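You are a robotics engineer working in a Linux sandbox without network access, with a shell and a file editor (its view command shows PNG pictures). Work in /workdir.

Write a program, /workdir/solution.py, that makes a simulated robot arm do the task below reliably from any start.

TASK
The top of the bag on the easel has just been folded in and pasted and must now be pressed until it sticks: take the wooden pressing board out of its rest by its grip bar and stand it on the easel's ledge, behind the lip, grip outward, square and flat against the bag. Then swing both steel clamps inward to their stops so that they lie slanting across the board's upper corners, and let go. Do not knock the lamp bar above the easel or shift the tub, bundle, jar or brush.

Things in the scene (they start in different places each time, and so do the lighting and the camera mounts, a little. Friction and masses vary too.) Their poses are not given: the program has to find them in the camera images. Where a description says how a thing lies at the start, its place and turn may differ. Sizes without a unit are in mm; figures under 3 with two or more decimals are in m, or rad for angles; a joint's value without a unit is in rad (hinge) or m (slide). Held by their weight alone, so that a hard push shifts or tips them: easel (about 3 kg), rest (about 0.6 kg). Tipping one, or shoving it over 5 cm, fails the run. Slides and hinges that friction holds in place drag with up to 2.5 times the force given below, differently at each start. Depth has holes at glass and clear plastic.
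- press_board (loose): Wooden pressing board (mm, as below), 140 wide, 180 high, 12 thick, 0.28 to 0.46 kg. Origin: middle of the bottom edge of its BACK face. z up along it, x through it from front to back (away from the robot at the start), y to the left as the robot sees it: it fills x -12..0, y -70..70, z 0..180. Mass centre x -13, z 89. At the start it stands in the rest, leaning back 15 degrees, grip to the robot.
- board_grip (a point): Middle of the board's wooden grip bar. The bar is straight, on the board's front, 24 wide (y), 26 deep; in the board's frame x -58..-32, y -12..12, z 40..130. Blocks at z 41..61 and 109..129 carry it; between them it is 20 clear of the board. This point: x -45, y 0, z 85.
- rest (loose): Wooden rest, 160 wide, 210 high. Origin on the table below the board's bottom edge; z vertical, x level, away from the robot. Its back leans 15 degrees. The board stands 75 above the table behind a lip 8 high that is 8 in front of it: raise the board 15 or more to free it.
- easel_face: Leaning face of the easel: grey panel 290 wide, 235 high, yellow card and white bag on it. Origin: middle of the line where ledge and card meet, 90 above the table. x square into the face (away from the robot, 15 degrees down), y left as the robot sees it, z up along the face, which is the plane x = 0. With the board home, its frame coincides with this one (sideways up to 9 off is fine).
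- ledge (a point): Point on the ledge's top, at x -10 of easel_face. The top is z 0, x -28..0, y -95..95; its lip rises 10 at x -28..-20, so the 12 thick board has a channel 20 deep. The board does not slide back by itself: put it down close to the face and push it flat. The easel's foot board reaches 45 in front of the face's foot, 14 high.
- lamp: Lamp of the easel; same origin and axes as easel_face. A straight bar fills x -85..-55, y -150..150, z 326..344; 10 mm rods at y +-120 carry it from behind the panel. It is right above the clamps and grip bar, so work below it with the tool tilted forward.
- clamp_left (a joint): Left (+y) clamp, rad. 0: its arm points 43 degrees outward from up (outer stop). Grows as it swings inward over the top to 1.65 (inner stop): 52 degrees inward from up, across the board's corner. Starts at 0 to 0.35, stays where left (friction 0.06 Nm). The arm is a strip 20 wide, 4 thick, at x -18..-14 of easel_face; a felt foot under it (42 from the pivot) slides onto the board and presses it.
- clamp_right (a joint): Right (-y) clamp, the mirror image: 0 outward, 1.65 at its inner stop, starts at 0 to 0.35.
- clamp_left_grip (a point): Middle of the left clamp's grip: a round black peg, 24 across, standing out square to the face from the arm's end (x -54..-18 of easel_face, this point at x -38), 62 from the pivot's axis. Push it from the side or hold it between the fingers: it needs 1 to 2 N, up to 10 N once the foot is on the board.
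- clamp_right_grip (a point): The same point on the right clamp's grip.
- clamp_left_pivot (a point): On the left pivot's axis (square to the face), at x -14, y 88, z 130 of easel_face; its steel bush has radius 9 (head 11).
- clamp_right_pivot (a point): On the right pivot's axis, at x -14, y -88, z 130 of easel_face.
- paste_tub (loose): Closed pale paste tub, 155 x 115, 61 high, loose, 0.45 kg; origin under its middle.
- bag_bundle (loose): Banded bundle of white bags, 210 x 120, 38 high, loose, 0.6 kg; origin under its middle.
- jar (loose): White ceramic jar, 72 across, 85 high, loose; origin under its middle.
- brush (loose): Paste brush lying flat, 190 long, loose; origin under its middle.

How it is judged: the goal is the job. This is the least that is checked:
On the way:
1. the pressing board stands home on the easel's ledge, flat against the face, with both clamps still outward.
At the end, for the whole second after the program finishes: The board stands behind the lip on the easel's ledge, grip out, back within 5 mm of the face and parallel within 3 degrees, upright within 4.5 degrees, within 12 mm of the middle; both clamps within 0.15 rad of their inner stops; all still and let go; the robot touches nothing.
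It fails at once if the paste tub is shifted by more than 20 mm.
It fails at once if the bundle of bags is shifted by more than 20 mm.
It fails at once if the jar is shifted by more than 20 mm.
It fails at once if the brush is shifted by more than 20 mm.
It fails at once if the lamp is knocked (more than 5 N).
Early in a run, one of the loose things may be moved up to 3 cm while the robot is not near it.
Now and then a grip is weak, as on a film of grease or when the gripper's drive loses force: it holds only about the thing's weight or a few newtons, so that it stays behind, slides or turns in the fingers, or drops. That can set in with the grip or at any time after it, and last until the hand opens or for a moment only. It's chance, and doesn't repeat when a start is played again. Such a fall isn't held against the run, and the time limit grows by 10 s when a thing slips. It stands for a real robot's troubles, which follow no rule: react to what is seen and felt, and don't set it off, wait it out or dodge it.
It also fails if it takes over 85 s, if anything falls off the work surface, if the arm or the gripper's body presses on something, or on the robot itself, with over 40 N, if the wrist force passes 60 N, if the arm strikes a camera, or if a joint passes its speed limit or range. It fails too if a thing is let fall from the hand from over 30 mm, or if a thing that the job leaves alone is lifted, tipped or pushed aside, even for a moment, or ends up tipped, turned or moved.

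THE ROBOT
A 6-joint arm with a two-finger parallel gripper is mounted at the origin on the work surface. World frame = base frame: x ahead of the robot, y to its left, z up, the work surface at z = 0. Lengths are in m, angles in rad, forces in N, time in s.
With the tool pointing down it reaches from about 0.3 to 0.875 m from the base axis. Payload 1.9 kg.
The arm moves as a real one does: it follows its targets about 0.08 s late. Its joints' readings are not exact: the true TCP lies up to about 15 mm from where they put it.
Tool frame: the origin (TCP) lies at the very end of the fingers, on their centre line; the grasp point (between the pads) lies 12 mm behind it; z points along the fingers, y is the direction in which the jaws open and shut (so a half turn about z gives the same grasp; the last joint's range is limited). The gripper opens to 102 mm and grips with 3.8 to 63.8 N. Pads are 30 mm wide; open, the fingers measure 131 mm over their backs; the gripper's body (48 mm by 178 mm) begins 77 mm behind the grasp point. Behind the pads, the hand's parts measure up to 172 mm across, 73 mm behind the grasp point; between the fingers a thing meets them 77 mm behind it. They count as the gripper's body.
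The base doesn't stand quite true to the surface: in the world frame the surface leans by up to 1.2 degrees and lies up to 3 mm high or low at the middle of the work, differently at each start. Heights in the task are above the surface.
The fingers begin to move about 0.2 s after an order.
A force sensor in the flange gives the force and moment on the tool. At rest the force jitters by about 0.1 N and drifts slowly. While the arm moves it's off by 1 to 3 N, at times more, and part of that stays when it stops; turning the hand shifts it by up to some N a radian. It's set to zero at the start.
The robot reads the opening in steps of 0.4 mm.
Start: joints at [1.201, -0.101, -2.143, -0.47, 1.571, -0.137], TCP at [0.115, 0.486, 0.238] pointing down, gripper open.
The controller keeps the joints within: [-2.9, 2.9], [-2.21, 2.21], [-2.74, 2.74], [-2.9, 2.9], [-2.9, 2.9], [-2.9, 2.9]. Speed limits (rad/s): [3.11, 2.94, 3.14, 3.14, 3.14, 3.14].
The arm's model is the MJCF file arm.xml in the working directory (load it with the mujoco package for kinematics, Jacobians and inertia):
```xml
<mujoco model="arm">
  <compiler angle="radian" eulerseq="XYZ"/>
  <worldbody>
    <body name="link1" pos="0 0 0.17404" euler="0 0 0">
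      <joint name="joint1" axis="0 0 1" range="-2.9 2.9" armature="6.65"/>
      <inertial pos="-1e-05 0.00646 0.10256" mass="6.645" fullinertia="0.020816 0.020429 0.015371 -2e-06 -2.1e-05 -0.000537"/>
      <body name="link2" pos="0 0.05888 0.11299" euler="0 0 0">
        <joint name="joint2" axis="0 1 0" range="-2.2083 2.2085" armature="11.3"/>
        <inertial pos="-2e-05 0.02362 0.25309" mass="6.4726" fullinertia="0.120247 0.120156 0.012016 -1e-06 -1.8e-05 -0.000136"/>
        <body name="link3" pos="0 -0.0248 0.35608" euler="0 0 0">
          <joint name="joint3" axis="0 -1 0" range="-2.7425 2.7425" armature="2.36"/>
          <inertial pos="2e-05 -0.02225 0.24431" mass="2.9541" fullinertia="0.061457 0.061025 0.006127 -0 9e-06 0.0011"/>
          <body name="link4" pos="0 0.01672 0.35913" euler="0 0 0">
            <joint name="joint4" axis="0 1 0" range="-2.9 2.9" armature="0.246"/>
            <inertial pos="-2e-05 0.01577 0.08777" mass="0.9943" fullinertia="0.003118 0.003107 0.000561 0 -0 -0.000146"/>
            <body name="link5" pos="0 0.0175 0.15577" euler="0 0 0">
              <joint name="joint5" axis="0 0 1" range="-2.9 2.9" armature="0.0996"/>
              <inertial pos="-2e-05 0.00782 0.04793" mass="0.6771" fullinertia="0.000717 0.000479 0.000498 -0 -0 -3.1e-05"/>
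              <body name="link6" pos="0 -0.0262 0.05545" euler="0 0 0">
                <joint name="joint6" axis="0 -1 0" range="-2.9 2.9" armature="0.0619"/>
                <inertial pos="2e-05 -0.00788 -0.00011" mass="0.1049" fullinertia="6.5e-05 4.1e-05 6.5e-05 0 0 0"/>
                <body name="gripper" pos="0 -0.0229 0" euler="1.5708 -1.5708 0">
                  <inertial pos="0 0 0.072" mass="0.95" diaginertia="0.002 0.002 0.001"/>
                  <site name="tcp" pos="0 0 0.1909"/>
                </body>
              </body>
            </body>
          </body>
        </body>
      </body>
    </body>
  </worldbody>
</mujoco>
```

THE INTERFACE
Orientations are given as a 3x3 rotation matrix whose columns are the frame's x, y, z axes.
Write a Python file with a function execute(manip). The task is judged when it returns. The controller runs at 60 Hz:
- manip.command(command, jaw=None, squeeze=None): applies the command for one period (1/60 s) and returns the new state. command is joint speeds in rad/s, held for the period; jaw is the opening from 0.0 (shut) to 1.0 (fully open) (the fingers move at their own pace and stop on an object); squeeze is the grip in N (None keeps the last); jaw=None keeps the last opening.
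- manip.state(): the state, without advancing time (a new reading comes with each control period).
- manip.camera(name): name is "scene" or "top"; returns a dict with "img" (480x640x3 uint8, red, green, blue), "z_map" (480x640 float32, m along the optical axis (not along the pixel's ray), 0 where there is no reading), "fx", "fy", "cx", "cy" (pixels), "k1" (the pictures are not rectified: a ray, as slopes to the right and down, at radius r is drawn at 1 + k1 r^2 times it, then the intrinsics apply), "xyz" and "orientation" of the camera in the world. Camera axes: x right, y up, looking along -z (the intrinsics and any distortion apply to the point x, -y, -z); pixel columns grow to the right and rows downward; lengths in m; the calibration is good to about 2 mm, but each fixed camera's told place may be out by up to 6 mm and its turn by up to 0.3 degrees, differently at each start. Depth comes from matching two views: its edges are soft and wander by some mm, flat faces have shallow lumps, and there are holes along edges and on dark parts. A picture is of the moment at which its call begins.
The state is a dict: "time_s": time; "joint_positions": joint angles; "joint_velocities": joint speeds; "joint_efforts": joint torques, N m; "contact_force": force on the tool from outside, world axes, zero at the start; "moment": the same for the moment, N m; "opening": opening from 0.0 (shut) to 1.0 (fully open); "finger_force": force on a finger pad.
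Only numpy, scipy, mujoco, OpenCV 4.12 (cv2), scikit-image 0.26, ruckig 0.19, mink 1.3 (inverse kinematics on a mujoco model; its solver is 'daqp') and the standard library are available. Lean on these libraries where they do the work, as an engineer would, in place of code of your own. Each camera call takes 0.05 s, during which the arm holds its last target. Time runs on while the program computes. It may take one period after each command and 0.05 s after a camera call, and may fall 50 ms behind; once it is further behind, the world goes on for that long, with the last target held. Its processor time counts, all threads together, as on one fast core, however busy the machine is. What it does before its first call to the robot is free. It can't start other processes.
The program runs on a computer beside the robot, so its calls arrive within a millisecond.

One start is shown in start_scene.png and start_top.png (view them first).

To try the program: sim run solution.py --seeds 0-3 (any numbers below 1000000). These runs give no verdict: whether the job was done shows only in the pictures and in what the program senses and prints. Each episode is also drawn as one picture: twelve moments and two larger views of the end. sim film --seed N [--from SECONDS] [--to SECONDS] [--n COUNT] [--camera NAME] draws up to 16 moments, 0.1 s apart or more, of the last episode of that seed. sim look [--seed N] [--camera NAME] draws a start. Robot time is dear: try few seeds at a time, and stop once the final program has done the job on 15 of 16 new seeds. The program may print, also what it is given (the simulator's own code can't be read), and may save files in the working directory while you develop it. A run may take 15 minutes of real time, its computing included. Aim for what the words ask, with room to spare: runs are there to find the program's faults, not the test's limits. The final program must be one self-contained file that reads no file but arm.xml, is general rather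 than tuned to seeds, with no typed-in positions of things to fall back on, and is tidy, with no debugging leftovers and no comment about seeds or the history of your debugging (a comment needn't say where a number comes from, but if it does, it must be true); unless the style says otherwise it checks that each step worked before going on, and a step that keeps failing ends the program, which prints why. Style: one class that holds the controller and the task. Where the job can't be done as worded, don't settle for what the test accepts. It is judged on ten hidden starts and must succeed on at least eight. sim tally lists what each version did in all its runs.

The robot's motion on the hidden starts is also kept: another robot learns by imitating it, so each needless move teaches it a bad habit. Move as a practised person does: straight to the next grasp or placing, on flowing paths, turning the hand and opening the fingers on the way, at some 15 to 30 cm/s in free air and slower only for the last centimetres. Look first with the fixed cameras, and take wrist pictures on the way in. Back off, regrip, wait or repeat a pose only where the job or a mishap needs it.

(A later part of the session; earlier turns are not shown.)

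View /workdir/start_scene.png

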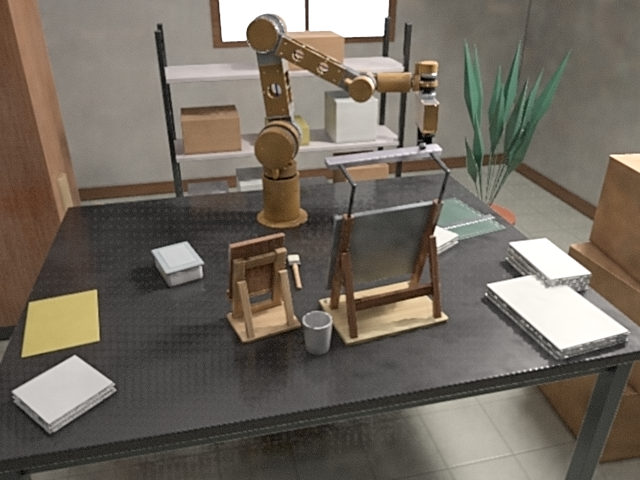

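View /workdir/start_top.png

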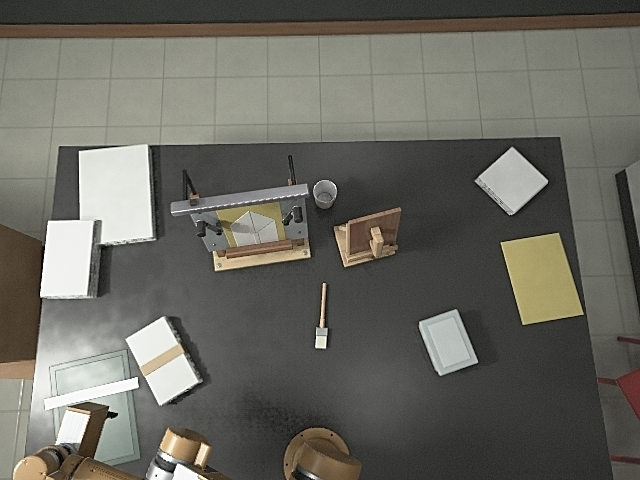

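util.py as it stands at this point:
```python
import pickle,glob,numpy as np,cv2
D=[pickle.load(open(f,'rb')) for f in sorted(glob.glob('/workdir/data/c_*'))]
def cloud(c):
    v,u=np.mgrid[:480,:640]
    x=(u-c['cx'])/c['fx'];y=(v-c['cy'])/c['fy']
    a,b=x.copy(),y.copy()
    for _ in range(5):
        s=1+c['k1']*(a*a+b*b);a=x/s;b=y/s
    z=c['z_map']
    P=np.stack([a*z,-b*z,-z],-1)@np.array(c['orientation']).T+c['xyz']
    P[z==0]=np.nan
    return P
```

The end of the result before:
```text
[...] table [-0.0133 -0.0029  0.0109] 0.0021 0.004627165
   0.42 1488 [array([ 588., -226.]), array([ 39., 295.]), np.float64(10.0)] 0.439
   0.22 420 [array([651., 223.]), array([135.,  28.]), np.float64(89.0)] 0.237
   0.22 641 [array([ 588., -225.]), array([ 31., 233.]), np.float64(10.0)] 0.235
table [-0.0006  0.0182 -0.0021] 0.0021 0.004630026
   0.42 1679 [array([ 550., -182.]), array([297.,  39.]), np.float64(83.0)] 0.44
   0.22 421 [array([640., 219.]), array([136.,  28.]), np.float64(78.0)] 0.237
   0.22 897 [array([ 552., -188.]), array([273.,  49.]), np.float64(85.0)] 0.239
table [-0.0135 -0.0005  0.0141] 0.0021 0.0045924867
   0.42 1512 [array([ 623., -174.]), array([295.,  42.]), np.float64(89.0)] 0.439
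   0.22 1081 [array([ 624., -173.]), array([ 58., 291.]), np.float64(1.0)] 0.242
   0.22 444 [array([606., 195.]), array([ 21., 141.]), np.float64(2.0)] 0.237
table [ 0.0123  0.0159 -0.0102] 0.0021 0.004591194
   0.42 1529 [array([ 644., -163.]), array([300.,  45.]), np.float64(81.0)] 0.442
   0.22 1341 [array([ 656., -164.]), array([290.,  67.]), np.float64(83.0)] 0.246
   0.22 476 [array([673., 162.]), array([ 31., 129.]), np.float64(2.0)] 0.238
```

```bash
cd /workdir; cat > vis.py <<'E'
import itertools
import cv2
import numpy as np
from scipy import ndimage
from scipy.spatial.transform import Rotation

MM = 1e-3
LEAN = np.radians(15)
UP = np.array([0.0, 0.0, 1.0])

def unit(v):
    return v / np.linalg.norm(v, axis=-1, keepdims=True)

def frame(xyz=(0, 0, 0), turn=(0, 0, 0)):
    T = np.eye(4)
    T[:3, :3] = Rotation.from_rotvec(turn).as_matrix()
    T[:3, 3] = xyz
    return T

def apply(T, points):
    return np.asarray(points) @ T[:3, :3].T + T[:3, 3]
inv=np.linalg.inv

def project(c, P):
    p=(P-c['xyz'])@c['orientation']
    z=-p[...,2]
    s=np.stack([p[...,0],-p[...,1]],-1)/z[...,None]
    s=s*(1+c['k1']*(s*s).sum(-1,keepdims=True))
    return s*[c['fx'],c['fy']]+[c['cx'],c['cy']],z
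E
cat > v3.py <<'E'
from util import *
from vis import *
from scipy import ndimage as ni
out=[]
for d in D[:4]:
    c=d['top0'];P=cloud(c)
    Q=P[::3,::3].reshape(-1,3);Q=Q[(abs(Q[:,2])<.03)&(Q[:,0]>.2)&(Q[:,0]<.9)&(abs(Q[:,1])<.5)]
    A=np.c_[Q[:,:2],np.ones(len(Q))];k=np.ones(len(Q),bool)
    for t in(.015,.008,.005,.004):
        w=np.linalg.lstsq(A[k],Q[k,2],rcond=None)[0];r=Q[:,2]-A@w;k=abs(r)<t
    T=frame((0,0,w[2]),(w[1],-w[0],0));P=apply(inv(T),P);H=P[...,2]
    L,n=ni.label((H>.42)&(H<.46)&(P[...,0]>.4));i=np.argmax(np.bincount(L.ravel())[1:])+1
    p=P[L==i][:,:2];m=p.mean(0);e=np.linalg.svd(p-m,full_matrices=False)[2][1];e*=np.sign(e[0])
    E=T@frame((*m,.09),(0,0,np.arctan2(e[1],e[0])))@frame((-.0215,0,0),(0,LEAN,0))
    Q=apply(inv(E)@T,P).reshape(-1,3)*1000;col=c['img'].reshape(-1,3)[:,::-1]
    Q2=apply(inv(E),cloud(d['scene0'])).reshape(-1,3)*1000
    im=np.full((1000,700,3),60,'u1')
    for q,cc in((Q,col),(Q2,np.tile([255,0,0],(len(Q2),1)))):
      k=(abs(q[:,1])<160)&(abs(q[:,0]-20)<170)&(q[:,2]>-120)&(q[:,2]<370)
      for a,b in zip(q[k],cc[k]): cv2.circle(im,(int(300+2*a[0]),int(750-2*a[2])),1,tuple(map(int,b)),-1)
    for x0,x1,z0,z1 in((-85,-55,326,344),(-28,0,-12,0),(-28,-20,0,10),(0,10,0,220),(-54,-18,170,195)):cv2.rectangle(im,(300+2*x0,750-2*z0),(300+2*x1,750-2*z1),(0,0,255))
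    zz,yy=np.mgrid[375:-125:-.5,175:-175:-.5]
    uv,_=project(c,apply(E,np.stack([0*zz,yy,zz],-1)/1000));uv=uv.astype('f4')
    r=cv2.remap(c['img'][...,::-1],uv[...,0],uv[...,1],cv2.INTER_CUBIC)
    for y in(-145,-88,-75,0,75,88,145):r[::6,350-2*y]=(0,0,255)
    for z in(0,130):r[750-2*z,::6]=(0,0,255)
    out.append(np.hstack([im,r]))
cv2.imwrite('pics/a.png',np.vstack(out[:2]))
E
python v3.py
```

View /workdir/pics/a.png

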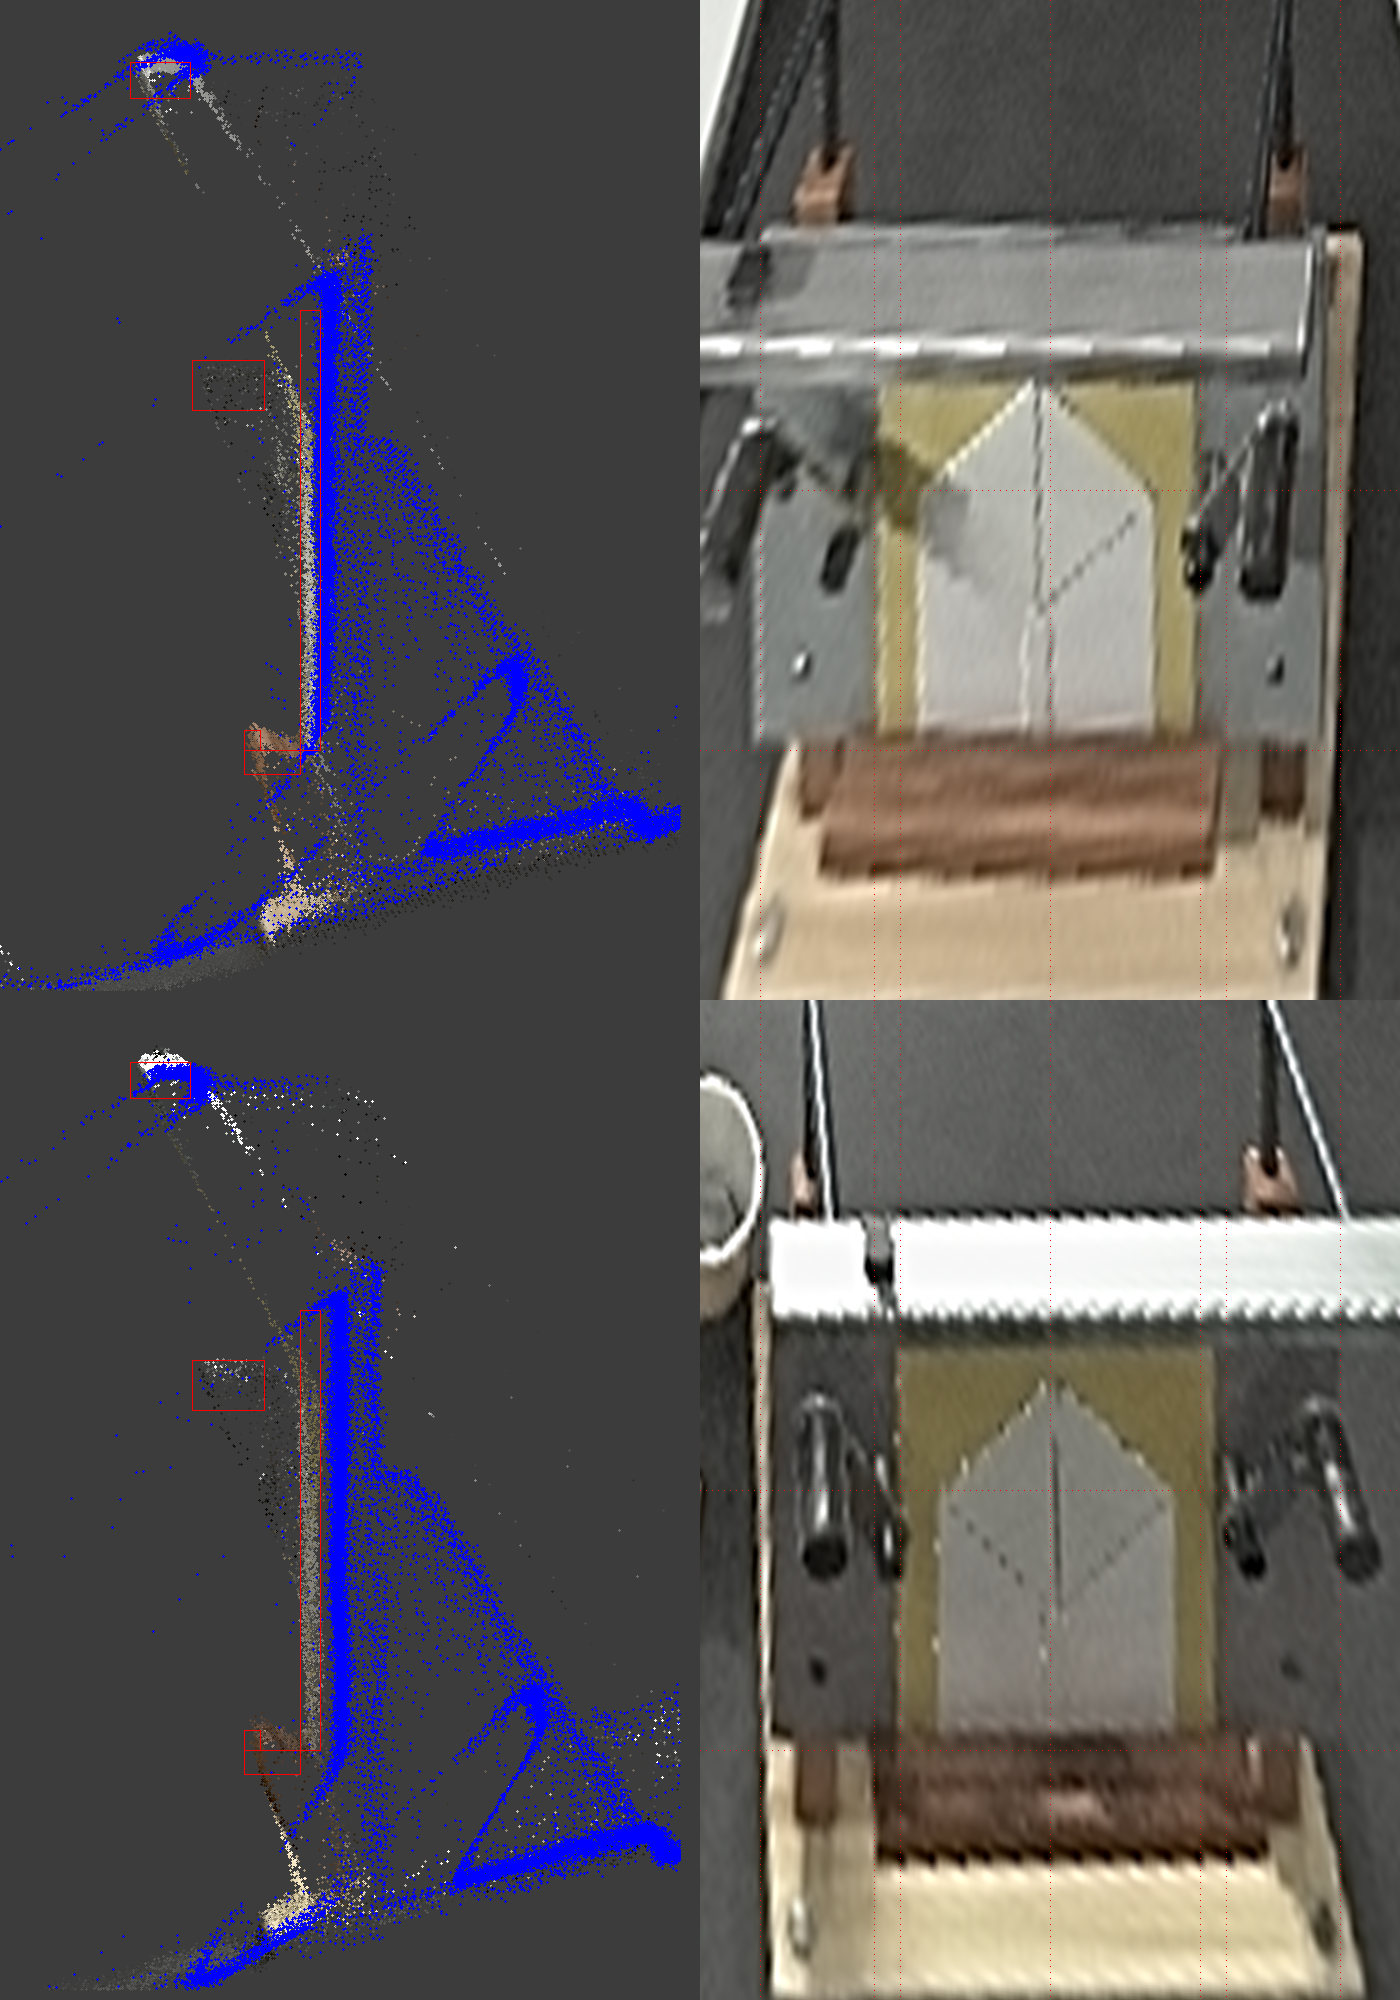

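```bash
cd /workdir; cat > vis.py <<'E'
import itertools

import cv2
import mujoco
import numpy as np
from numpy.linalg import inv, norm
from scipy import ndimage
from scipy.spatial.transform import Rotation

MM = 1e-3
DEG = np.pi / 180
LEAN = 15 * DEG


def frame(xyz=(0, 0, 0), turn=(0, 0, 0)):
    """4x4 pose from a place and a rotation vector."""
    T = np.eye(4)
    T[:3, :3] = Rotation.from_rotvec(np.array(turn, float)).as_matrix()
    T[:3, 3] = xyz
    return T


def apply(T, points):
    return np.asarray(points) @ T[:3, :3].T + T[:3, 3]


def rotvec(R):
    return Rotation.from_matrix(R[:3, :3]).as_rotvec()


def box_model(boxes, step):
    """Points on the faces and edges of boxes given as (x0, x1, y0, y1, z0, z1) in mm."""
    bounds = np.array(boxes, float).reshape(-1, 3, 2) * MM
    faces, edges = [], []
    for box in bounds:
        inset = np.minimum(8 * MM, (box[:, 1] - box[:, 0]) / 2)
        ticks = [np.linspace(lo + d, hi - d, 1 + int((hi - lo - 2 * d) / step))
                 for (lo, hi), d in zip(box, inset)]
        for a in range(3):
            b, c = (a + 1) % 3, (a + 2) % 3
            for side in (0, 1):
                if min(inset[b], inset[c]) >= 8 * MM:
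                    for u, v in itertools.product(ticks[b], ticks[c]):
                        faces.append([np.roll([box[a, side], u, v], a), (2 * side - 1) * np.eye(3)[a]])
            for u, v, t in itertools.product(box[b], box[c], ticks[a]):
                edges.append([np.roll([t, u, v], a), np.eye(3)[a]])
    return dict(bounds=bounds, faces=np.array(faces), edges=np.array(edges))


BOARD = box_model([(-12, 0, -70, 70, 0, 180), (-58, -32, -12, 12, 40, 130)], 6 * MM)
EASEL = box_model([(0.5, 10, -145, 145, 0, 235), (0, 0.5, -80, 80, 0, 200), (-28, 0, -95, 95, -12, 0),
                   (-28, -20, -95, 95, 0, 10), (-85, -55, -150, 150, 326, 344)], 8 * MM)

class V:
    def __init__(self):
        self.rays=None
    def prep(self,shot):
        if self.rays is None:
            v, u = np.mgrid[:480, :640]
            drawn = np.dstack([(u - shot["cx"]) / shot["fx"], (v - shot["cy"]) / shot["fy"]])
            slope = drawn
            for _ in range(3):
                slope = drawn / (1 + shot["k1"] * (slope ** 2).sum(-1, keepdims=True))
            self.rays = (np.dstack([slope[..., 0], -slope[..., 1], -np.ones(u.shape)])
                         @ shot["orientation"].T).astype(np.float32)
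        depth = np.where(shot["z_map"] > 0, shot["z_map"], np.nan)
        shot["depth"] = depth
        shot["cloud"] = self.rays * depth[..., None] + shot["xyz"].astype(np.float32)
        shot["colour"] = np.sqrt(shot["img"].astype(np.float32))
        return shot

    @staticmethod
    def project(shot, points):
        local = (points - shot["xyz"]) @ shot["orientation"]
        slope = local[..., :2] * [1, -1] / -local[..., 2:]
        slope = slope * (1 + shot["k1"] * (slope ** 2).sum(-1, keepdims=True))
        return slope * [shot["fx"], shot["fy"]] + [shot["cx"], shot["cy"]], -local[..., 2]

    @staticmethod
    def unhidden(model, eye, samples):
        """The samples that the model itself does not hide from the eye."""
        ray = eye - samples[:, 0]
        ray /= norm(ray, axis=1, keepdims=True)
        t = (model["bounds"][:, None] + [0.1 * MM, -0.1 * MM] - samples[None, :, 0, :, None]) / ray[None, :, :, None]
        enter, leave = t.min(-1).max(-1), t.max(-1).min(-1)
        return samples[~((leave > enter) & (leave > 0)).any(0)]

    def fit(self, shot, model, T, free=np.eye(6), reach=(12, 8, 5, 3, 3, 2)):
        eye = apply(inv(T), shot["xyz"])
        faces, edges = (self.unhidden(model, eye, model[part]) for part in ("faces", "edges"))
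        for r in np.array(reach) * MM:
            R = T[:3, :3]
            # depth
            points = apply(T, faces[:, 0])
            uv, depth = self.project(shot, points)
            col, row = np.clip(np.rint(uv).astype(int), 0, [639, 479]).T
            gap = ((shot["cloud"][row, col] - points) @ R * faces[:, 1]).sum(1)
            nearer = depth - shot["depth"][row, col]
            ok = np.abs(nearer) < 3 * r + 8 * MM
            agree = ok.sum() / max(1, (ok | (nearer < 0)).sum()), ok.sum()
            rows = [np.hstack([faces[ok, 1], np.cross(faces[ok, 0], faces[ok, 1])])]
            gaps = [gap[ok]]
            weights = [0.3 / (1 + (gap[ok] / (r + 2 * MM)) ** 2)]
            # edges
            sight = edges[:, 0] - apply(inv(T), shot["xyz"])
            across = np.cross(edges[:, 1], sight / norm(sight, axis=1, keepdims=True))
            sine = norm(across, axis=1)
            across /= sine[:, None]
            offsets = np.linspace(-1, 1, 25) * (r + 3 * MM)
            uv, depth = self.project(shot, apply(T, edges[:, 0]))
            side = (self.project(shot, apply(T, edges[:, 0] + across * MM))[0] - uv) / MM
            grid = (uv[:, None] + side[:, None] * offsets[:, None]).astype(np.float32)
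            strip = cv2.remap(shot["colour"], grid, None, cv2.INTER_CUBIC)
            slope = norm(np.diff(strip, axis=1), axis=2) / (offsets[1] - offsets[0]) * MM
            middle = (offsets[1:] + offsets[:-1]) / 2
            best = (slope * np.exp(-0.5 * (middle / (r + MM)) ** 2)).argmax(1)
            near = slope ** 2 * (np.abs(middle - middle[best, None]) < 2.2 * MM)
            gap = near @ middle / (near.sum(1) + 1e-9)
            col, row = np.clip(np.rint(uv).astype(int), 0, [639, 479]).T
            ok = ~(depth - shot["depth"][row, col] > 3 * r + 15 * MM) & (sine > 0.3)
            strength = np.minimum(slope[np.arange(len(best)), best], 1) ** 2
            rows.append(np.hstack([across, np.cross(edges[:, 0], across)])[ok])
            gaps.append(gap[ok])
            weights.append((strength * sine / (1 + (2 * gap / r) ** 2))[ok])
            A, b, w = np.vstack(rows) @ free.T, np.concatenate(gaps), np.concatenate(weights)
            step = np.linalg.solve(A.T * w @ A + 1e-4 * np.eye(len(free)), A.T * w @ b) @ free
            T = T @ frame(step[:3], step[3:])
        self.dbg=(edges[ok],gap[ok],weights[1],across[ok],gaps[0],rows[0])
        return T, agree

    def find_table(self, shot):
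        points = shot["cloud"][::4, ::4].reshape(-1, 3).astype(float)
        points = points[(norm(points[:, :2] - [0.5, 0], axis=1) < 0.45) & (np.abs(points[:, 2]) < 0.03)]
        A = np.c_[points[:, :2], np.ones(len(points))]
        keep = np.ones(len(points), bool)
        for band in (12 * MM, 7 * MM, 5 * MM, 4 * MM):
            plane = np.linalg.lstsq(A[keep], points[keep, 2], rcond=None)[0]
            keep = np.abs(points[:, 2] - A @ plane) < band
        return frame((0, 0, plane[2]), (plane[1], -plane[0], 0))

    def bars(self, shot, low, high, length):
        """Level frames (x away from the robot) under straight bars of a length in a band of height."""
        height = shot["cloud"] @ self.table[:3, 2].astype(np.float32) - self.table[:3, 3] @ self.table[:3, 2]
        count, labels, stats, _ = cv2.connectedComponentsWithStats(((height > low) & (height < high)).astype(np.uint8))
        for k in np.flatnonzero(stats[1:, cv2.CC_STAT_AREA] > 120) + 1:
            xy = apply(inv(self.table), shot["cloud"][labels == k])[:, :2]
            axes = np.linalg.eigh(np.cov(xy.T))[1].T
            lo, hi = np.percentile(xy @ axes.T, [1, 99], axis=0)
            if hi[0] - lo[0] < 0.06 and abs(hi[1] - lo[1] - length) < 0.025:
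                centre = (lo + hi) / 2 @ axes
                away = axes[0] * np.sign(axes[0] @ centre)
                yield self.table @ frame((*centre, 0), (0, 0, np.arctan2(away[1], away[0])))

def draw(v,shot,items,size=110,k=4):
    uv0=v.project(shot,apply(items[0][1],items[0][0]['edges'][:,0]))[0];c=((uv0.min(0)+uv0.max(0))/2).astype(int)-[size*2//3,size//2]
    c=np.maximum(c,0)
    im=cv2.resize(shot['img'][c[1]:c[1]+size,c[0]:c[0]+size*4//3,::-1],None,fx=k,fy=k,interpolation=cv2.INTER_CUBIC)
    for m,T in items:
        e=v.unhidden(m,apply(inv(T),shot['xyz']),m['edges'])
        for p in v.project(shot,apply(T,e[:,0]))[0]:
            cv2.circle(im,tuple(np.rint((p-c+.5)*k-.5).astype(int).tolist()),1,(0,255,0),-1)
    return im
def show(T): return np.r_[T[:3,3]*1000,Rotation.from_matrix(T[:3,:3]).as_euler('ZYX')/DEG].round(1)
E
cat > t1.py <<'E'
from util import D
from vis import *
import time
np.set_printoptions(suppress=True,linewidth=150)
rows=[]
for d in D:
  for k in '01':
    v=V();s=v.prep(d['top'+k]);t=time.process_time();v.table=v.find_table(s)
    e0=[b@frame((-.019,0,.09),(0,LEAN,0)) for b in v.bars(s,.42,.46,.295)]
    b0=[b@frame((-.034,0,.075),(0,LEAN,0)) for b in v.bars(s,.225,.27,.135)]
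    up=[-np.sin(LEAN),0,np.cos(LEAN)]
    fr=np.vstack([np.eye(6)[:3],[0,0,0,*up]])
    E,a=v.fit(s,EASEL,e0[0],fr);g=v.dbg;B,a2=v.fit(s,BOARD,b0[0],fr)
    t=time.process_time()-t
    E6=v.fit(s,EASEL,E)[0];B6=v.fit(s,BOARD,B)[0]
    I=inv(v.table)
    print(len(e0),len(b0),round(t,3),'E',show(I@E),show(inv(E)@e0[0]),show(inv(E)@E6),np.round(a,2),'depth res',[round(1000*g[4][g[5][:,i]!=0].mean(),1) for i in (0,2)])
    print('         B',show(I@B),show(inv(B)@b0[0]),show(inv(B)@B6),np.round(a2,2),round(v.dbg[4].mean()*1000,1))
  rows.append(np.hstack([draw(v,s,[(EASEL,E)],120,3),draw(v,s,[(BOARD,B)],72,5)]))
cv2.imwrite('pics/a.png',np.vstack([np.hstack(rows[i:i+2]) for i in range(0,8,2)]))
E
OMP_NUM_THREADS=1 python t1.py
```

View /workdir/pics/a.png

```text
1 1 0.031 E [544.6 204.7  88.   -4.9  15.    0. ] [-0.1 -3.8  2.1  0.3  0.  -0.1] [-0.3 -0.1  0.2 -0.   0.2 -0.2] [  0.94 640.  ] depth res [np.float64(0.1), np.float64(-1.0)]
         B [ 560.9 -114.4   73.    -4.    15.     0. ] [ 2.3 -0.8  2.7  2.   0.  -0.5] [ 0.8 -3.7  0.6 -0.2 -0.4 -2.1] [  0.95 526.  ] -0.1
1 1 0.029 E [544.6 204.8  87.7  -4.3  15.   -0. ] [ 0.2 -2.3  2.4  0.1  0.  -0. ] [-0.1  0.   0.1  0.   0.1 -0. ] [  0.95 652.  ] depth res [np.float64(-0.0), np.float64(0.1)]
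         B [ 560.9 -114.4   72.2   -2.2   15.     0. ] [ 3.1 -1.5  3.7  2.4  0.  -0.6] [-0.5 -1.7 -0.7 -0.   0.3 -0.9] [  0.96 520.  ] -0.1
1 2 0.031 E [ 603.8 -121.9   87.1    9.2   15.     0. ] [ 0.3  1.1  3.   0.2  0.  -0. ] [ 0.2 -0.7  0.  -0.2 -0.1 -0.7] [  0.96 739.  ] depth res [np.float64(-0.2), np.float64(0.9)]
         B [583.8 170.2  73.6 -13.   15.    0. ] [ 1.5  1.7  1.9 -1.   0.   0.3] [-1.4 -1.9 -2.   0.   0.7 -0.9] [  0.97 516.  ] -0.0
1 2 0.031 E [ 604.  -121.9   87.2    9.    15.    -0. ] [ 0.6  1.6  3.1  0.6  0.  -0.2] [ 0.  -0.7 -0.  -0.2 -0.  -0.5] [  0.96 756.  ] depth res [np.float64(-0.2), np.float64(1.1)]
         B [583.8 170.7  73.1 -14.   15.   -0. ] [ 2.1  0.   2.5 -0.9  0.   0.2] [-0.8 -3.1 -0.8 -0.2  0.4 -1.5] [  0.97 519.  ] -0.1
1 1 0.031 E [ 618.5 -182.5   89.4   -1.7   15.    -0. ] [ 1.8 -0.5  1.1 -0.2  0.   0.1] [-0.1  0.1 -0.2 -0.   0.1  0.1] [  0.96 789.  ] depth res [np.float64(-0.1), np.float64(0.6)]
         B [578.  192.2  72.9  -1.7  15.   -0. ] [ 3.1  1.8  3.  -0.5  0.   0.1] [-0.6 -0.7 -0.8  0.   0.3 -0.5] [  0.98 516.  ] -0.0
1 1 0.028 E [ 618.  -182.3   89.6   -1.6   15.     0. ] [ 1.8  0.7  0.9 -0.3  0.   0.1] [-0.2  0.4 -0.1  0.1  0.1  0.2] [  0.96 783.  ] depth res [np.float64(-0.0), np.float64(-0.1)]
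         B [577.6 192.3  74.   -1.   15.    0. ] [ 1.9 -1.   1.6 -0.2  0.   0.1] [ 0.6  0.5  0.6  0.1 -0.4  0.3] [  0.96 520.  ] -0.0
1 1 0.029 E [ 602.8 -232.    89.5    1.7   15.     0. ] [ 1.   3.3  0.8  0.3  0.  -0.1] [-0.  -0.4 -0.2 -0.   0.  -0.1] [  0.97 744.  ] depth res [np.float64(0.1), np.float64(0.1)]
         B [601.2 129.   75.   -9.4  15.    0. ] [ 1.6  1.1  0.4 -1.5  0.   0.4] [ 1.1  0.3  1.2  0.  -0.7  0.2] [  0.94 499.  ] 0.0
1 1 0.03 E [ 603.2 -232.3   88.4    1.7   15.     0. ] [ 0.5  2.8  1.8  0.3  0.  -0.1] [ 0.2  0.   0.1  0.  -0.1  0. ] [  0.97 744.  ] depth res [np.float64(-0.0), np.float64(0.7)]
         B [601.9 128.8  73.   -8.9  15.    0. ] [ 2.3 -0.8  2.7 -1.   0.   0.3] [ 0.   0.5  0.1  0.  -0.   0.3] [  0.99 511.  ] -0.0
1 1 0.034 E [ 557.6 -231.    89.     9.4   15.     0. ] [ 0.9  3.   1.2  0.7  0.  -0.2] [-0.4 -0.9 -0.2 -0.   0.2 -0.2] [  0.95 651.  ] depth res [np.float64(0.1), np.float64(-0.9)]
         B [613.9 220.9  73.9  -0.4  15.    0. ] [ 1.2  3.   1.5 -2.2  0.   0.6] [ 1.1 -3.8  1.5 -0.3 -0.7 -1.7] [  0.94 506.  ] -0.1
1 1 0.032 E [ 557.5 -231.2   88.5    9.6   15.    -0. ] [ 0.   3.6  1.5  0.2  0.  -0.1] [-0.3 -0.  -0.1  0.1  0.2  0.1] [  0.93 636.  ] depth res [np.float64(0.1), np.float64(-1.0)]
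         B [614.2 220.3  73.6  -1.   15.    0. ] [ 1.6  0.7  1.9  0.   0.  -0. ] [ 1.  -3.1  0.4 -0.2 -0.5 -2.2] [  0.93 498.  ] -0.0
1 1 0.033 E [ 528.8 -171.2   89.7   -5.5   15.    -0. ] [ 1.6  0.5  0.7  0.4  0.  -0.1] [-0.3 -0.4 -0.4  0.1  0.2 -0.1] [  0.97 702.  ] depth res [np.float64(0.0), np.float64(-0.2)]
         B [602.5 227.9  75.7 -11.6  15.   -0. ] [ 2.7  1.7 -0.   1.   0.  -0.3] [ 0.5 -0.6  0.5 -0.2 -0.3 -0.4] [  0.94 500.  ] -0.1
1 1 0.033 E [ 529.5 -171.7   88.6   -5.4   15.     0. ] [ 1.8  0.4  1.9  0.3  0.  -0.1] [-0.2 -0.4 -0.1  0.   0.1 -0.1] [  0.98 709.  ] depth res [np.float64(-0.1), np.float64(0.2)]
         B [602.8 228.1  75.6 -12.4  15.   -0. ] [ 2.7  1.1  0.  -0.1  0.   0. ] [-0.9 -1.9 -0.9 -0.1  0.4 -1.2] [  0.97 505.  ] -0.1
1 2 0.032 E [ 594.  -170.9   89.2    1.4   15.     0. ] [ 1.7 -1.6  1.3 -0.2  0.   0.1] [-0.1  0.  -0.3  0.   0.  -0. ] [  0.94 708.  ] depth res [np.float64(0.0), np.float64(-0.5)]
         B [565.9 191.5  72.1   2.3  15.    0. ] [ 2.7  1.6  3.8 -1.2  0.   0.3] [-0.6  0.1 -1.4  0.1  0.3  0.1] [  0.98 515.  ] 0.0
1 2 0.032 E [ 594.  -170.7   89.4    1.4   15.     0. ] [ 2.4 -0.9  1.3 -0.3  0.   0.1] [ 0.1  0.  -0.   0.  -0.   0. ] [  0.96 722.  ] depth res [np.float64(0.2), np.float64(-0.9)]
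         B [566.2 191.3  73.9   3.6  15.   -0. ] [ 2.8 -0.9  1.9  0.2  0.  -0.1] [-2.3  1.9 -4.   0.4  1.2  0.7] [  0.98 524.  ] 0.0
1 1 0.033 E [ 628.1 -151.6   89.9   -6.2   15.     0. ] [ 2.3 -1.2  0.7  0.3  0.  -0.1] [-0.2  0.1 -0.1 -0.   0.1  0.1] [  0.96 819.  ] depth res [np.float64(-0.0), np.float64(-0.1)]
         B [637.2 162.5  76.3   4.2  15.    0. ] [ 5.5  0.9  0.1 -2.2  0.   0.6] [-1.4 -1.1 -1.6 -0.1  0.8 -0.7] [  0.98 518.  ] 0.1
1 1 0.034 E [ 628.  -151.8   90.    -6.    15.    -0. ] [ 2.2  0.7  0.6 -0.3  0.   0.1] [-0.1  0.3 -0.   0.   0.   0.2] [  0.98 823.  ] depth res [np.float64(-0.1), np.float64(0.1)]
         B [637.1 162.6  76.6   4.3  15.    0. ] [ 4.  -0.6 -0.6  0.   0.  -0. ] [-0.7 -0.7 -0.4  0.1  0.4 -0.5] [  0.98 530.  ] 0.0
```

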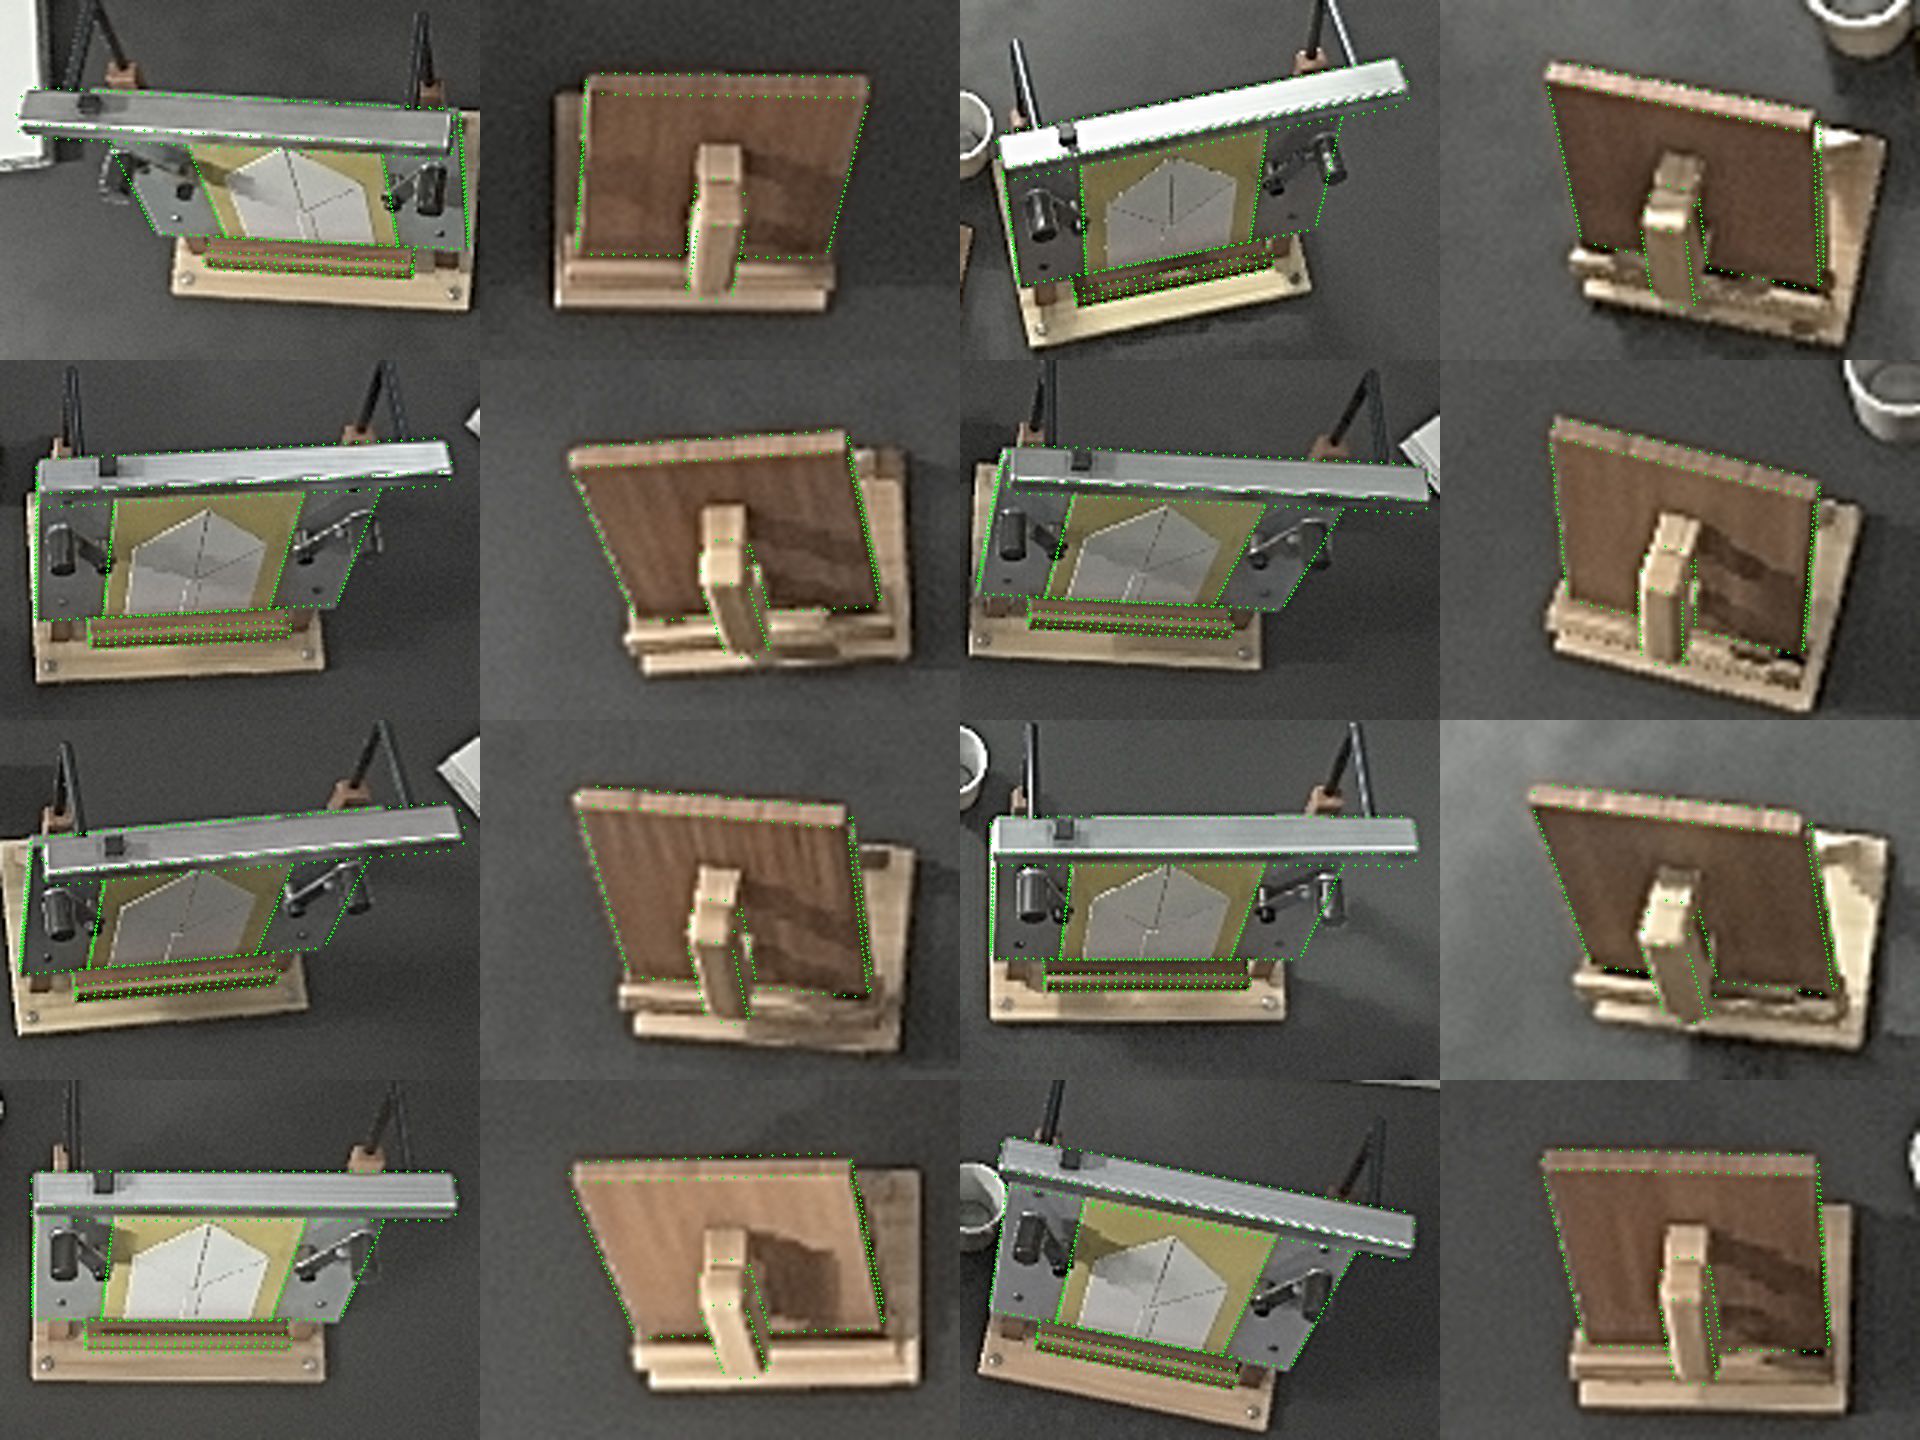

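```bash
cd /workdir; sed -i 's/weights = \[0.3 \//weights = [self.W \//; s/np.minimum(slope\[np.arange(len(best)), best\], 1) \*\* 2/np.minimum(slope[np.arange(len(best)), best]\/self.S, 1) ** 2/' vis.py
sed -i 's/^BOARD = box_model(.*/BOARD = box_model([(-12, 0, -70, 70, 0, 180), (-58, -32, -12, 12, 40, 130), (-32,-12,-11,11,41,61),(-32,-12,-11,11,109,129)], 6 * MM)/' vis.py
cat > t2.py <<'E'
from util import D
from vis import *
np.set_printoptions(suppress=True,linewidth=170,precision=1)
up=[-np.sin(LEAN),0,np.cos(LEAN)]
fr=np.vstack([np.eye(6)[:3],[0,0,0,*up]])
S=[]
for d in D:
  v=V();S.append((v,[v.prep(d['top'+k]) for k in '01']))
for W in(.3,.1,.03,.01):
 for SS in (.5,1,2):
  o=[]
  for v,ss in S:
   v.W=W;v.S=SS;r=[]
   for s in ss:
    v.table=v.find_table(s)
    e0=[b@frame((-.019,0,.09),(0,LEAN,0)) for b in v.bars(s,.42,.46,.295)][0]
    b0=[b@frame((-.035,0,.075),(0,LEAN,0)) for b in v.bars(s,.225,.27,.135)]
    b0=max(b0,key=lambda b:norm(b[:3,3]-e0[:3,3]))
    re=(10,7,5,4,3,3,3,3)
    E,a=v.fit(s,EASEL,e0,fr,re);B,a2=v.fit(s,BOARD,b0,fr,re);B6=v.fit(s,BOARD,B,reach=re)[0]
    r.append((E,B,B6,v.table))
   o.append(np.r_[show(inv(r[0][0])@r[1][0])[:4],show(inv(r[0][1])@r[1][1])[:4],show(inv(B)@B6),show(inv(v.table)@B)[2]-75,show(inv(v.table)@E)[2]-90])
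  o=np.sqrt((np.array(o)**2).mean(0));print(W,SS,o[:4],o[4:8],o[8:14],o[14:])
E
OMP_NUM_THREADS=1 python t2.py
cat > k.py <<'E'
from vis import *
np.set_printoptions(suppress=True,precision=2)
m=mujoco.MjModel.from_xml_path('arm.xml');d=mujoco.MjData(m)
def fk(q):
    d.qpos[:]=q;mujoco.mj_kinematics(m,d);mujoco.mj_comPos(m,d);T=np.eye(4);T[:3,:3]=d.site_xmat[0].reshape(3,3);T[:3,3]=d.site_xpos[0];return T
def ik(T,q):
    for i in range(200):
        C=fk(q);e=np.r_[T[:3,3]-C[:3,3],rotvec(T[:3,:3]@C[:3,:3].T)];J=np.zeros((6,6));mujoco.mj_jacSite(m,d,J[:3],J[3:],0)
        q=q+.3*np.linalg.solve(J.T@J+1e-4*np.eye(6),J.T@e)
    return q
q0=np.array([1.201, -0.101, -2.143, -0.47, 1.571, -0.137]);print(fk(q0))
for name,E,ps in(('b',frame((.55,-.11,.075),(0,0,-.1)),[(-.035,0,.085),(-.1,0,.12)]),('e',frame((.52,-.15,.09),(0,0,-.1)),[(-.035,0,.085),(-.11,0,.13),(-.03,.14,.17),(-.03,-.14,.17),(-.09,0,.22)]),('far',frame((.65,.2,.09),(0,0,.1)),[(-.035,0,.085),(-.03,.14,.17)])):
  for th in(20,30,45):
    for p in ps:
      T=E@frame(turn=(0,LEAN,0))@frame(p,(0,(90+th)*DEG,0))@frame(turn=(0,0,np.pi))
      q=ik(T,np.array([0,0,-2.1,-1.2,1.57,0]));fk(q);print(name,th,p,q,d.xpos[4],d.xpos[6])
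E
python k.py
```

```text
0.3 0.5 [0.5 0.3 0.5 0.2] [0.5 4.9 2.1 2. ] [28.3  5.8 12.5  2.4 10.1  1.3] [33.2  1.6]
0.3 1 [0.5 0.2 0.4 0.2] [0.7 7.8 4.6 2. ] [30.3  6.2 16.1  2.2 11.   2. ] [37.3  1.6]
0.3 2 [0.5 0.2 0.4 0.2] [0.6 0.7 1.7 1.4] [11.9  5.6 12.6  1.   5.3  2.8] [39.6  1.6]
0.1 0.5 [0.4 0.2 0.6 0.2] [0.5 5.2 5.8 2.1] [16.1  3.2 12.3  2.3  5.7  1.3] [27.9  1.6]
0.1 1 [0.4 0.2 0.7 0.2] [0.6 7.6 3.4 2.3] [27.   5.9 17.1  2.   9.8  2.2] [35.6  1.6]
0.1 2 [0.4 0.2 0.6 0.2] [ 0.7  0.3 13.8  2.8] [10.8  3.6  5.   1.8  4.1  2.4] [33.5  1.7]
0.03 0.5 [0.4 0.2 0.7 0.1] [ 1.2  5.7 12.9  2.2] [22.2  3.8 15.9  2.1  7.9  1.2] [12.3  1.7]
0.03 1 [0.4 0.2 0.7 0.1] [0.8 6.8 7.8 3.1] [33.1  1.6 16.   3.4 11.8  1.8] [26.2  1.7]
0.03 2 [0.4 0.2 0.7 0.1] [ 0.8  0.2 10.7  3.5] [ 2.6  1.6 17.   1.2  1.2  1.6] [33.2  1.7]
0.01 0.5 [0.4 0.2 0.9 0.1] [ 7.4  7.  70.7  4.6] [30.8  6.1 29.   1.4 11.4  3.6] [56.3  2. ]
0.01 1 [0.4 0.2 0.9 0.1] [ 6.3 10.4 58.5  3.8] [13.7  6.6 13.4  2.7  5.2  3.4] [52.2  1.9]
0.01 2 [0.4 0.2 0.8 0.1] [ 1.4  3.8 10.2  0.5] [ 3.2  4.3 20.7  2.3  1.3  2.4] [26.5  2. ]
[[ 0.23  0.97 -0.    0.12]
 [ 0.97 -0.23 -0.    0.49]
 [-0.   -0.   -1.    0.24]
 [ 0.    0.    0.    1.  ]]
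b 20 (-0.035, 0, 0.085) [-0.45  0.98 -2.37 -2.71  1.85 -0.21] [ 0.22 -0.05  0.13] [ 0.36 -0.09  0.29]
b 20 (-0.1, 0, 0.12) [-0.51  0.8  -2.59 -2.75  1.9  -0.24] [ 0.17 -0.04  0.19] [ 0.31 -0.09  0.34]
b 30 (-0.035, 0, 0.085) [-0.42  0.74 -2.45 -2.38  1.8  -0.23] [ 0.22 -0.04  0.19] [ 0.39 -0.09  0.32]
b 30 (-0.1, 0, 0.12) [-0.48  0.49 -2.66 -2.32  1.83 -0.27] [ 0.17 -0.03  0.24] [ 0.33 -0.09  0.37]
b 45 (-0.035, 0, 0.085) [-0.39  0.39 -2.46 -1.79  1.71 -0.25] [ 0.24 -0.04  0.27] [ 0.43 -0.1   0.35]
b 45 (-0.1, 0, 0.12) [-0.43  0.06 -2.61 -1.59  1.73 -0.29] [ 0.19 -0.03  0.32] [ 0.38 -0.09  0.4 ]
e 20 (-0.035, 0, 0.085) [-0.6   0.92 -2.46 -2.7   1.97 -0.3 ] [ 0.19 -0.07  0.15] [ 0.33 -0.13  0.3 ]
e 20 (-0.11, 0, 0.13) [-0.7   0.65 -2.72 -2.66  2.05 -0.37] [ 0.14 -0.05  0.22] [ 0.27 -0.13  0.37]
e 20 (-0.03, 0.14, 0.17) [-0.17  0.58 -2.48 -2.45  1.63 -0.04] [0.23 0.01 0.23] [0.37 0.01 0.38]
e 20 (-0.03, -0.14, 0.17) [-0.86  0.53 -2.35 -2.12  2.17 -0.5 ] [ 0.22 -0.17  0.25] [ 0.35 -0.27  0.38]
e 20 (-0.09, 0, 0.22) [-0.62  0.17 -2.63 -2.12  1.99 -0.32] [ 0.18 -0.06  0.3 ] [ 0.32 -0.13  0.45]
e 30 (-0.035, 0, 0.085) [-0.56  0.66 -2.53 -2.35  1.89 -0.34] [ 0.2  -0.06  0.21] [ 0.36 -0.13  0.33]
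e 30 (-0.11, 0, 0.13) [-0.65  0.25 -2.75 -2.14  1.95 -0.41] [ 0.14 -0.04  0.28] [ 0.3  -0.13  0.4 ]
e 30 (-0.03, 0.14, 0.17) [-0.17  0.33 -2.5  -2.04  1.62 -0.05] [0.23 0.01 0.28] [0.4  0.   0.41]
e 30 (-0.03, -0.14, 0.17) [-0.81  0.32 -2.36 -1.75  2.05 -0.55] [ 0.22 -0.16  0.3 ] [ 0.37 -0.28  0.41]
e 30 (-0.09, 0, 0.22) [-0.58 -0.1  -2.59 -1.65  1.91 -0.36] [ 0.18 -0.06  0.36] [ 0.34 -0.13  0.48]
e 45 (-0.035, 0, 0.085) [-0.5   0.29 -2.52 -1.72  1.77 -0.36] [ 0.22 -0.06  0.29] [ 0.4  -0.14  0.37]
e 45 (-0.11, 0, 0.13) [-0.57 -0.18 -2.65 -1.38  1.8  -0.42] [ 0.16 -0.04  0.36] [ 0.34 -0.13  0.43]
e 45 (-0.03, 0.14, 0.17) [-0.16  0.04 -2.42 -1.41  1.6  -0.05] [0.25 0.01 0.36] [ 0.44 -0.    0.45]
e 45 (-0.03, -0.14, 0.17) [-0.75  0.12 -2.25 -1.24  1.88 -0.58] [ 0.25 -0.16  0.38] [ 0.41 -0.28  0.45]
e 45 (-0.09, 0, 0.22) [-0.52 -0.29 -2.43 -1.05  1.78 -0.37] [ 0.2  -0.06  0.44] [ 0.38 -0.14  0.51]
far 20 (-0.035, 0, 0.085) [ 0.24  0.93 -2.03 -2.34  1.46  0.08] [0.33 0.13 0.15] [0.46 0.18 0.3 ]
far 20 (-0.03, 0.14, 0.17) [ 0.49  0.77 -1.85 -1.97  1.25  0.23] [0.35 0.25 0.23] [0.48 0.32 0.38]
far 30 (-0.035, 0, 0.085) [ 0.23  0.76 -2.09 -2.06  1.48  0.09] [0.33 0.13 0.2 ] [0.49 0.18 0.33]
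far 30 (-0.03, 0.14, 0.17) [ 0.47  0.62 -1.88 -1.68  1.31  0.27] [0.35 0.24 0.29] [0.5  0.33 0.41]
far 45 (-0.035, 0, 0.085) [ 0.22  0.54 -2.07 -1.56  1.51  0.11] [0.34 0.13 0.28] [0.53 0.19 0.37]
far 45 (-0.03, 0.14, 0.17) [ 0.44  0.48 -1.8  -1.21  1.4   0.3 ] [0.37 0.23 0.37] [0.54 0.33 0.45]
```

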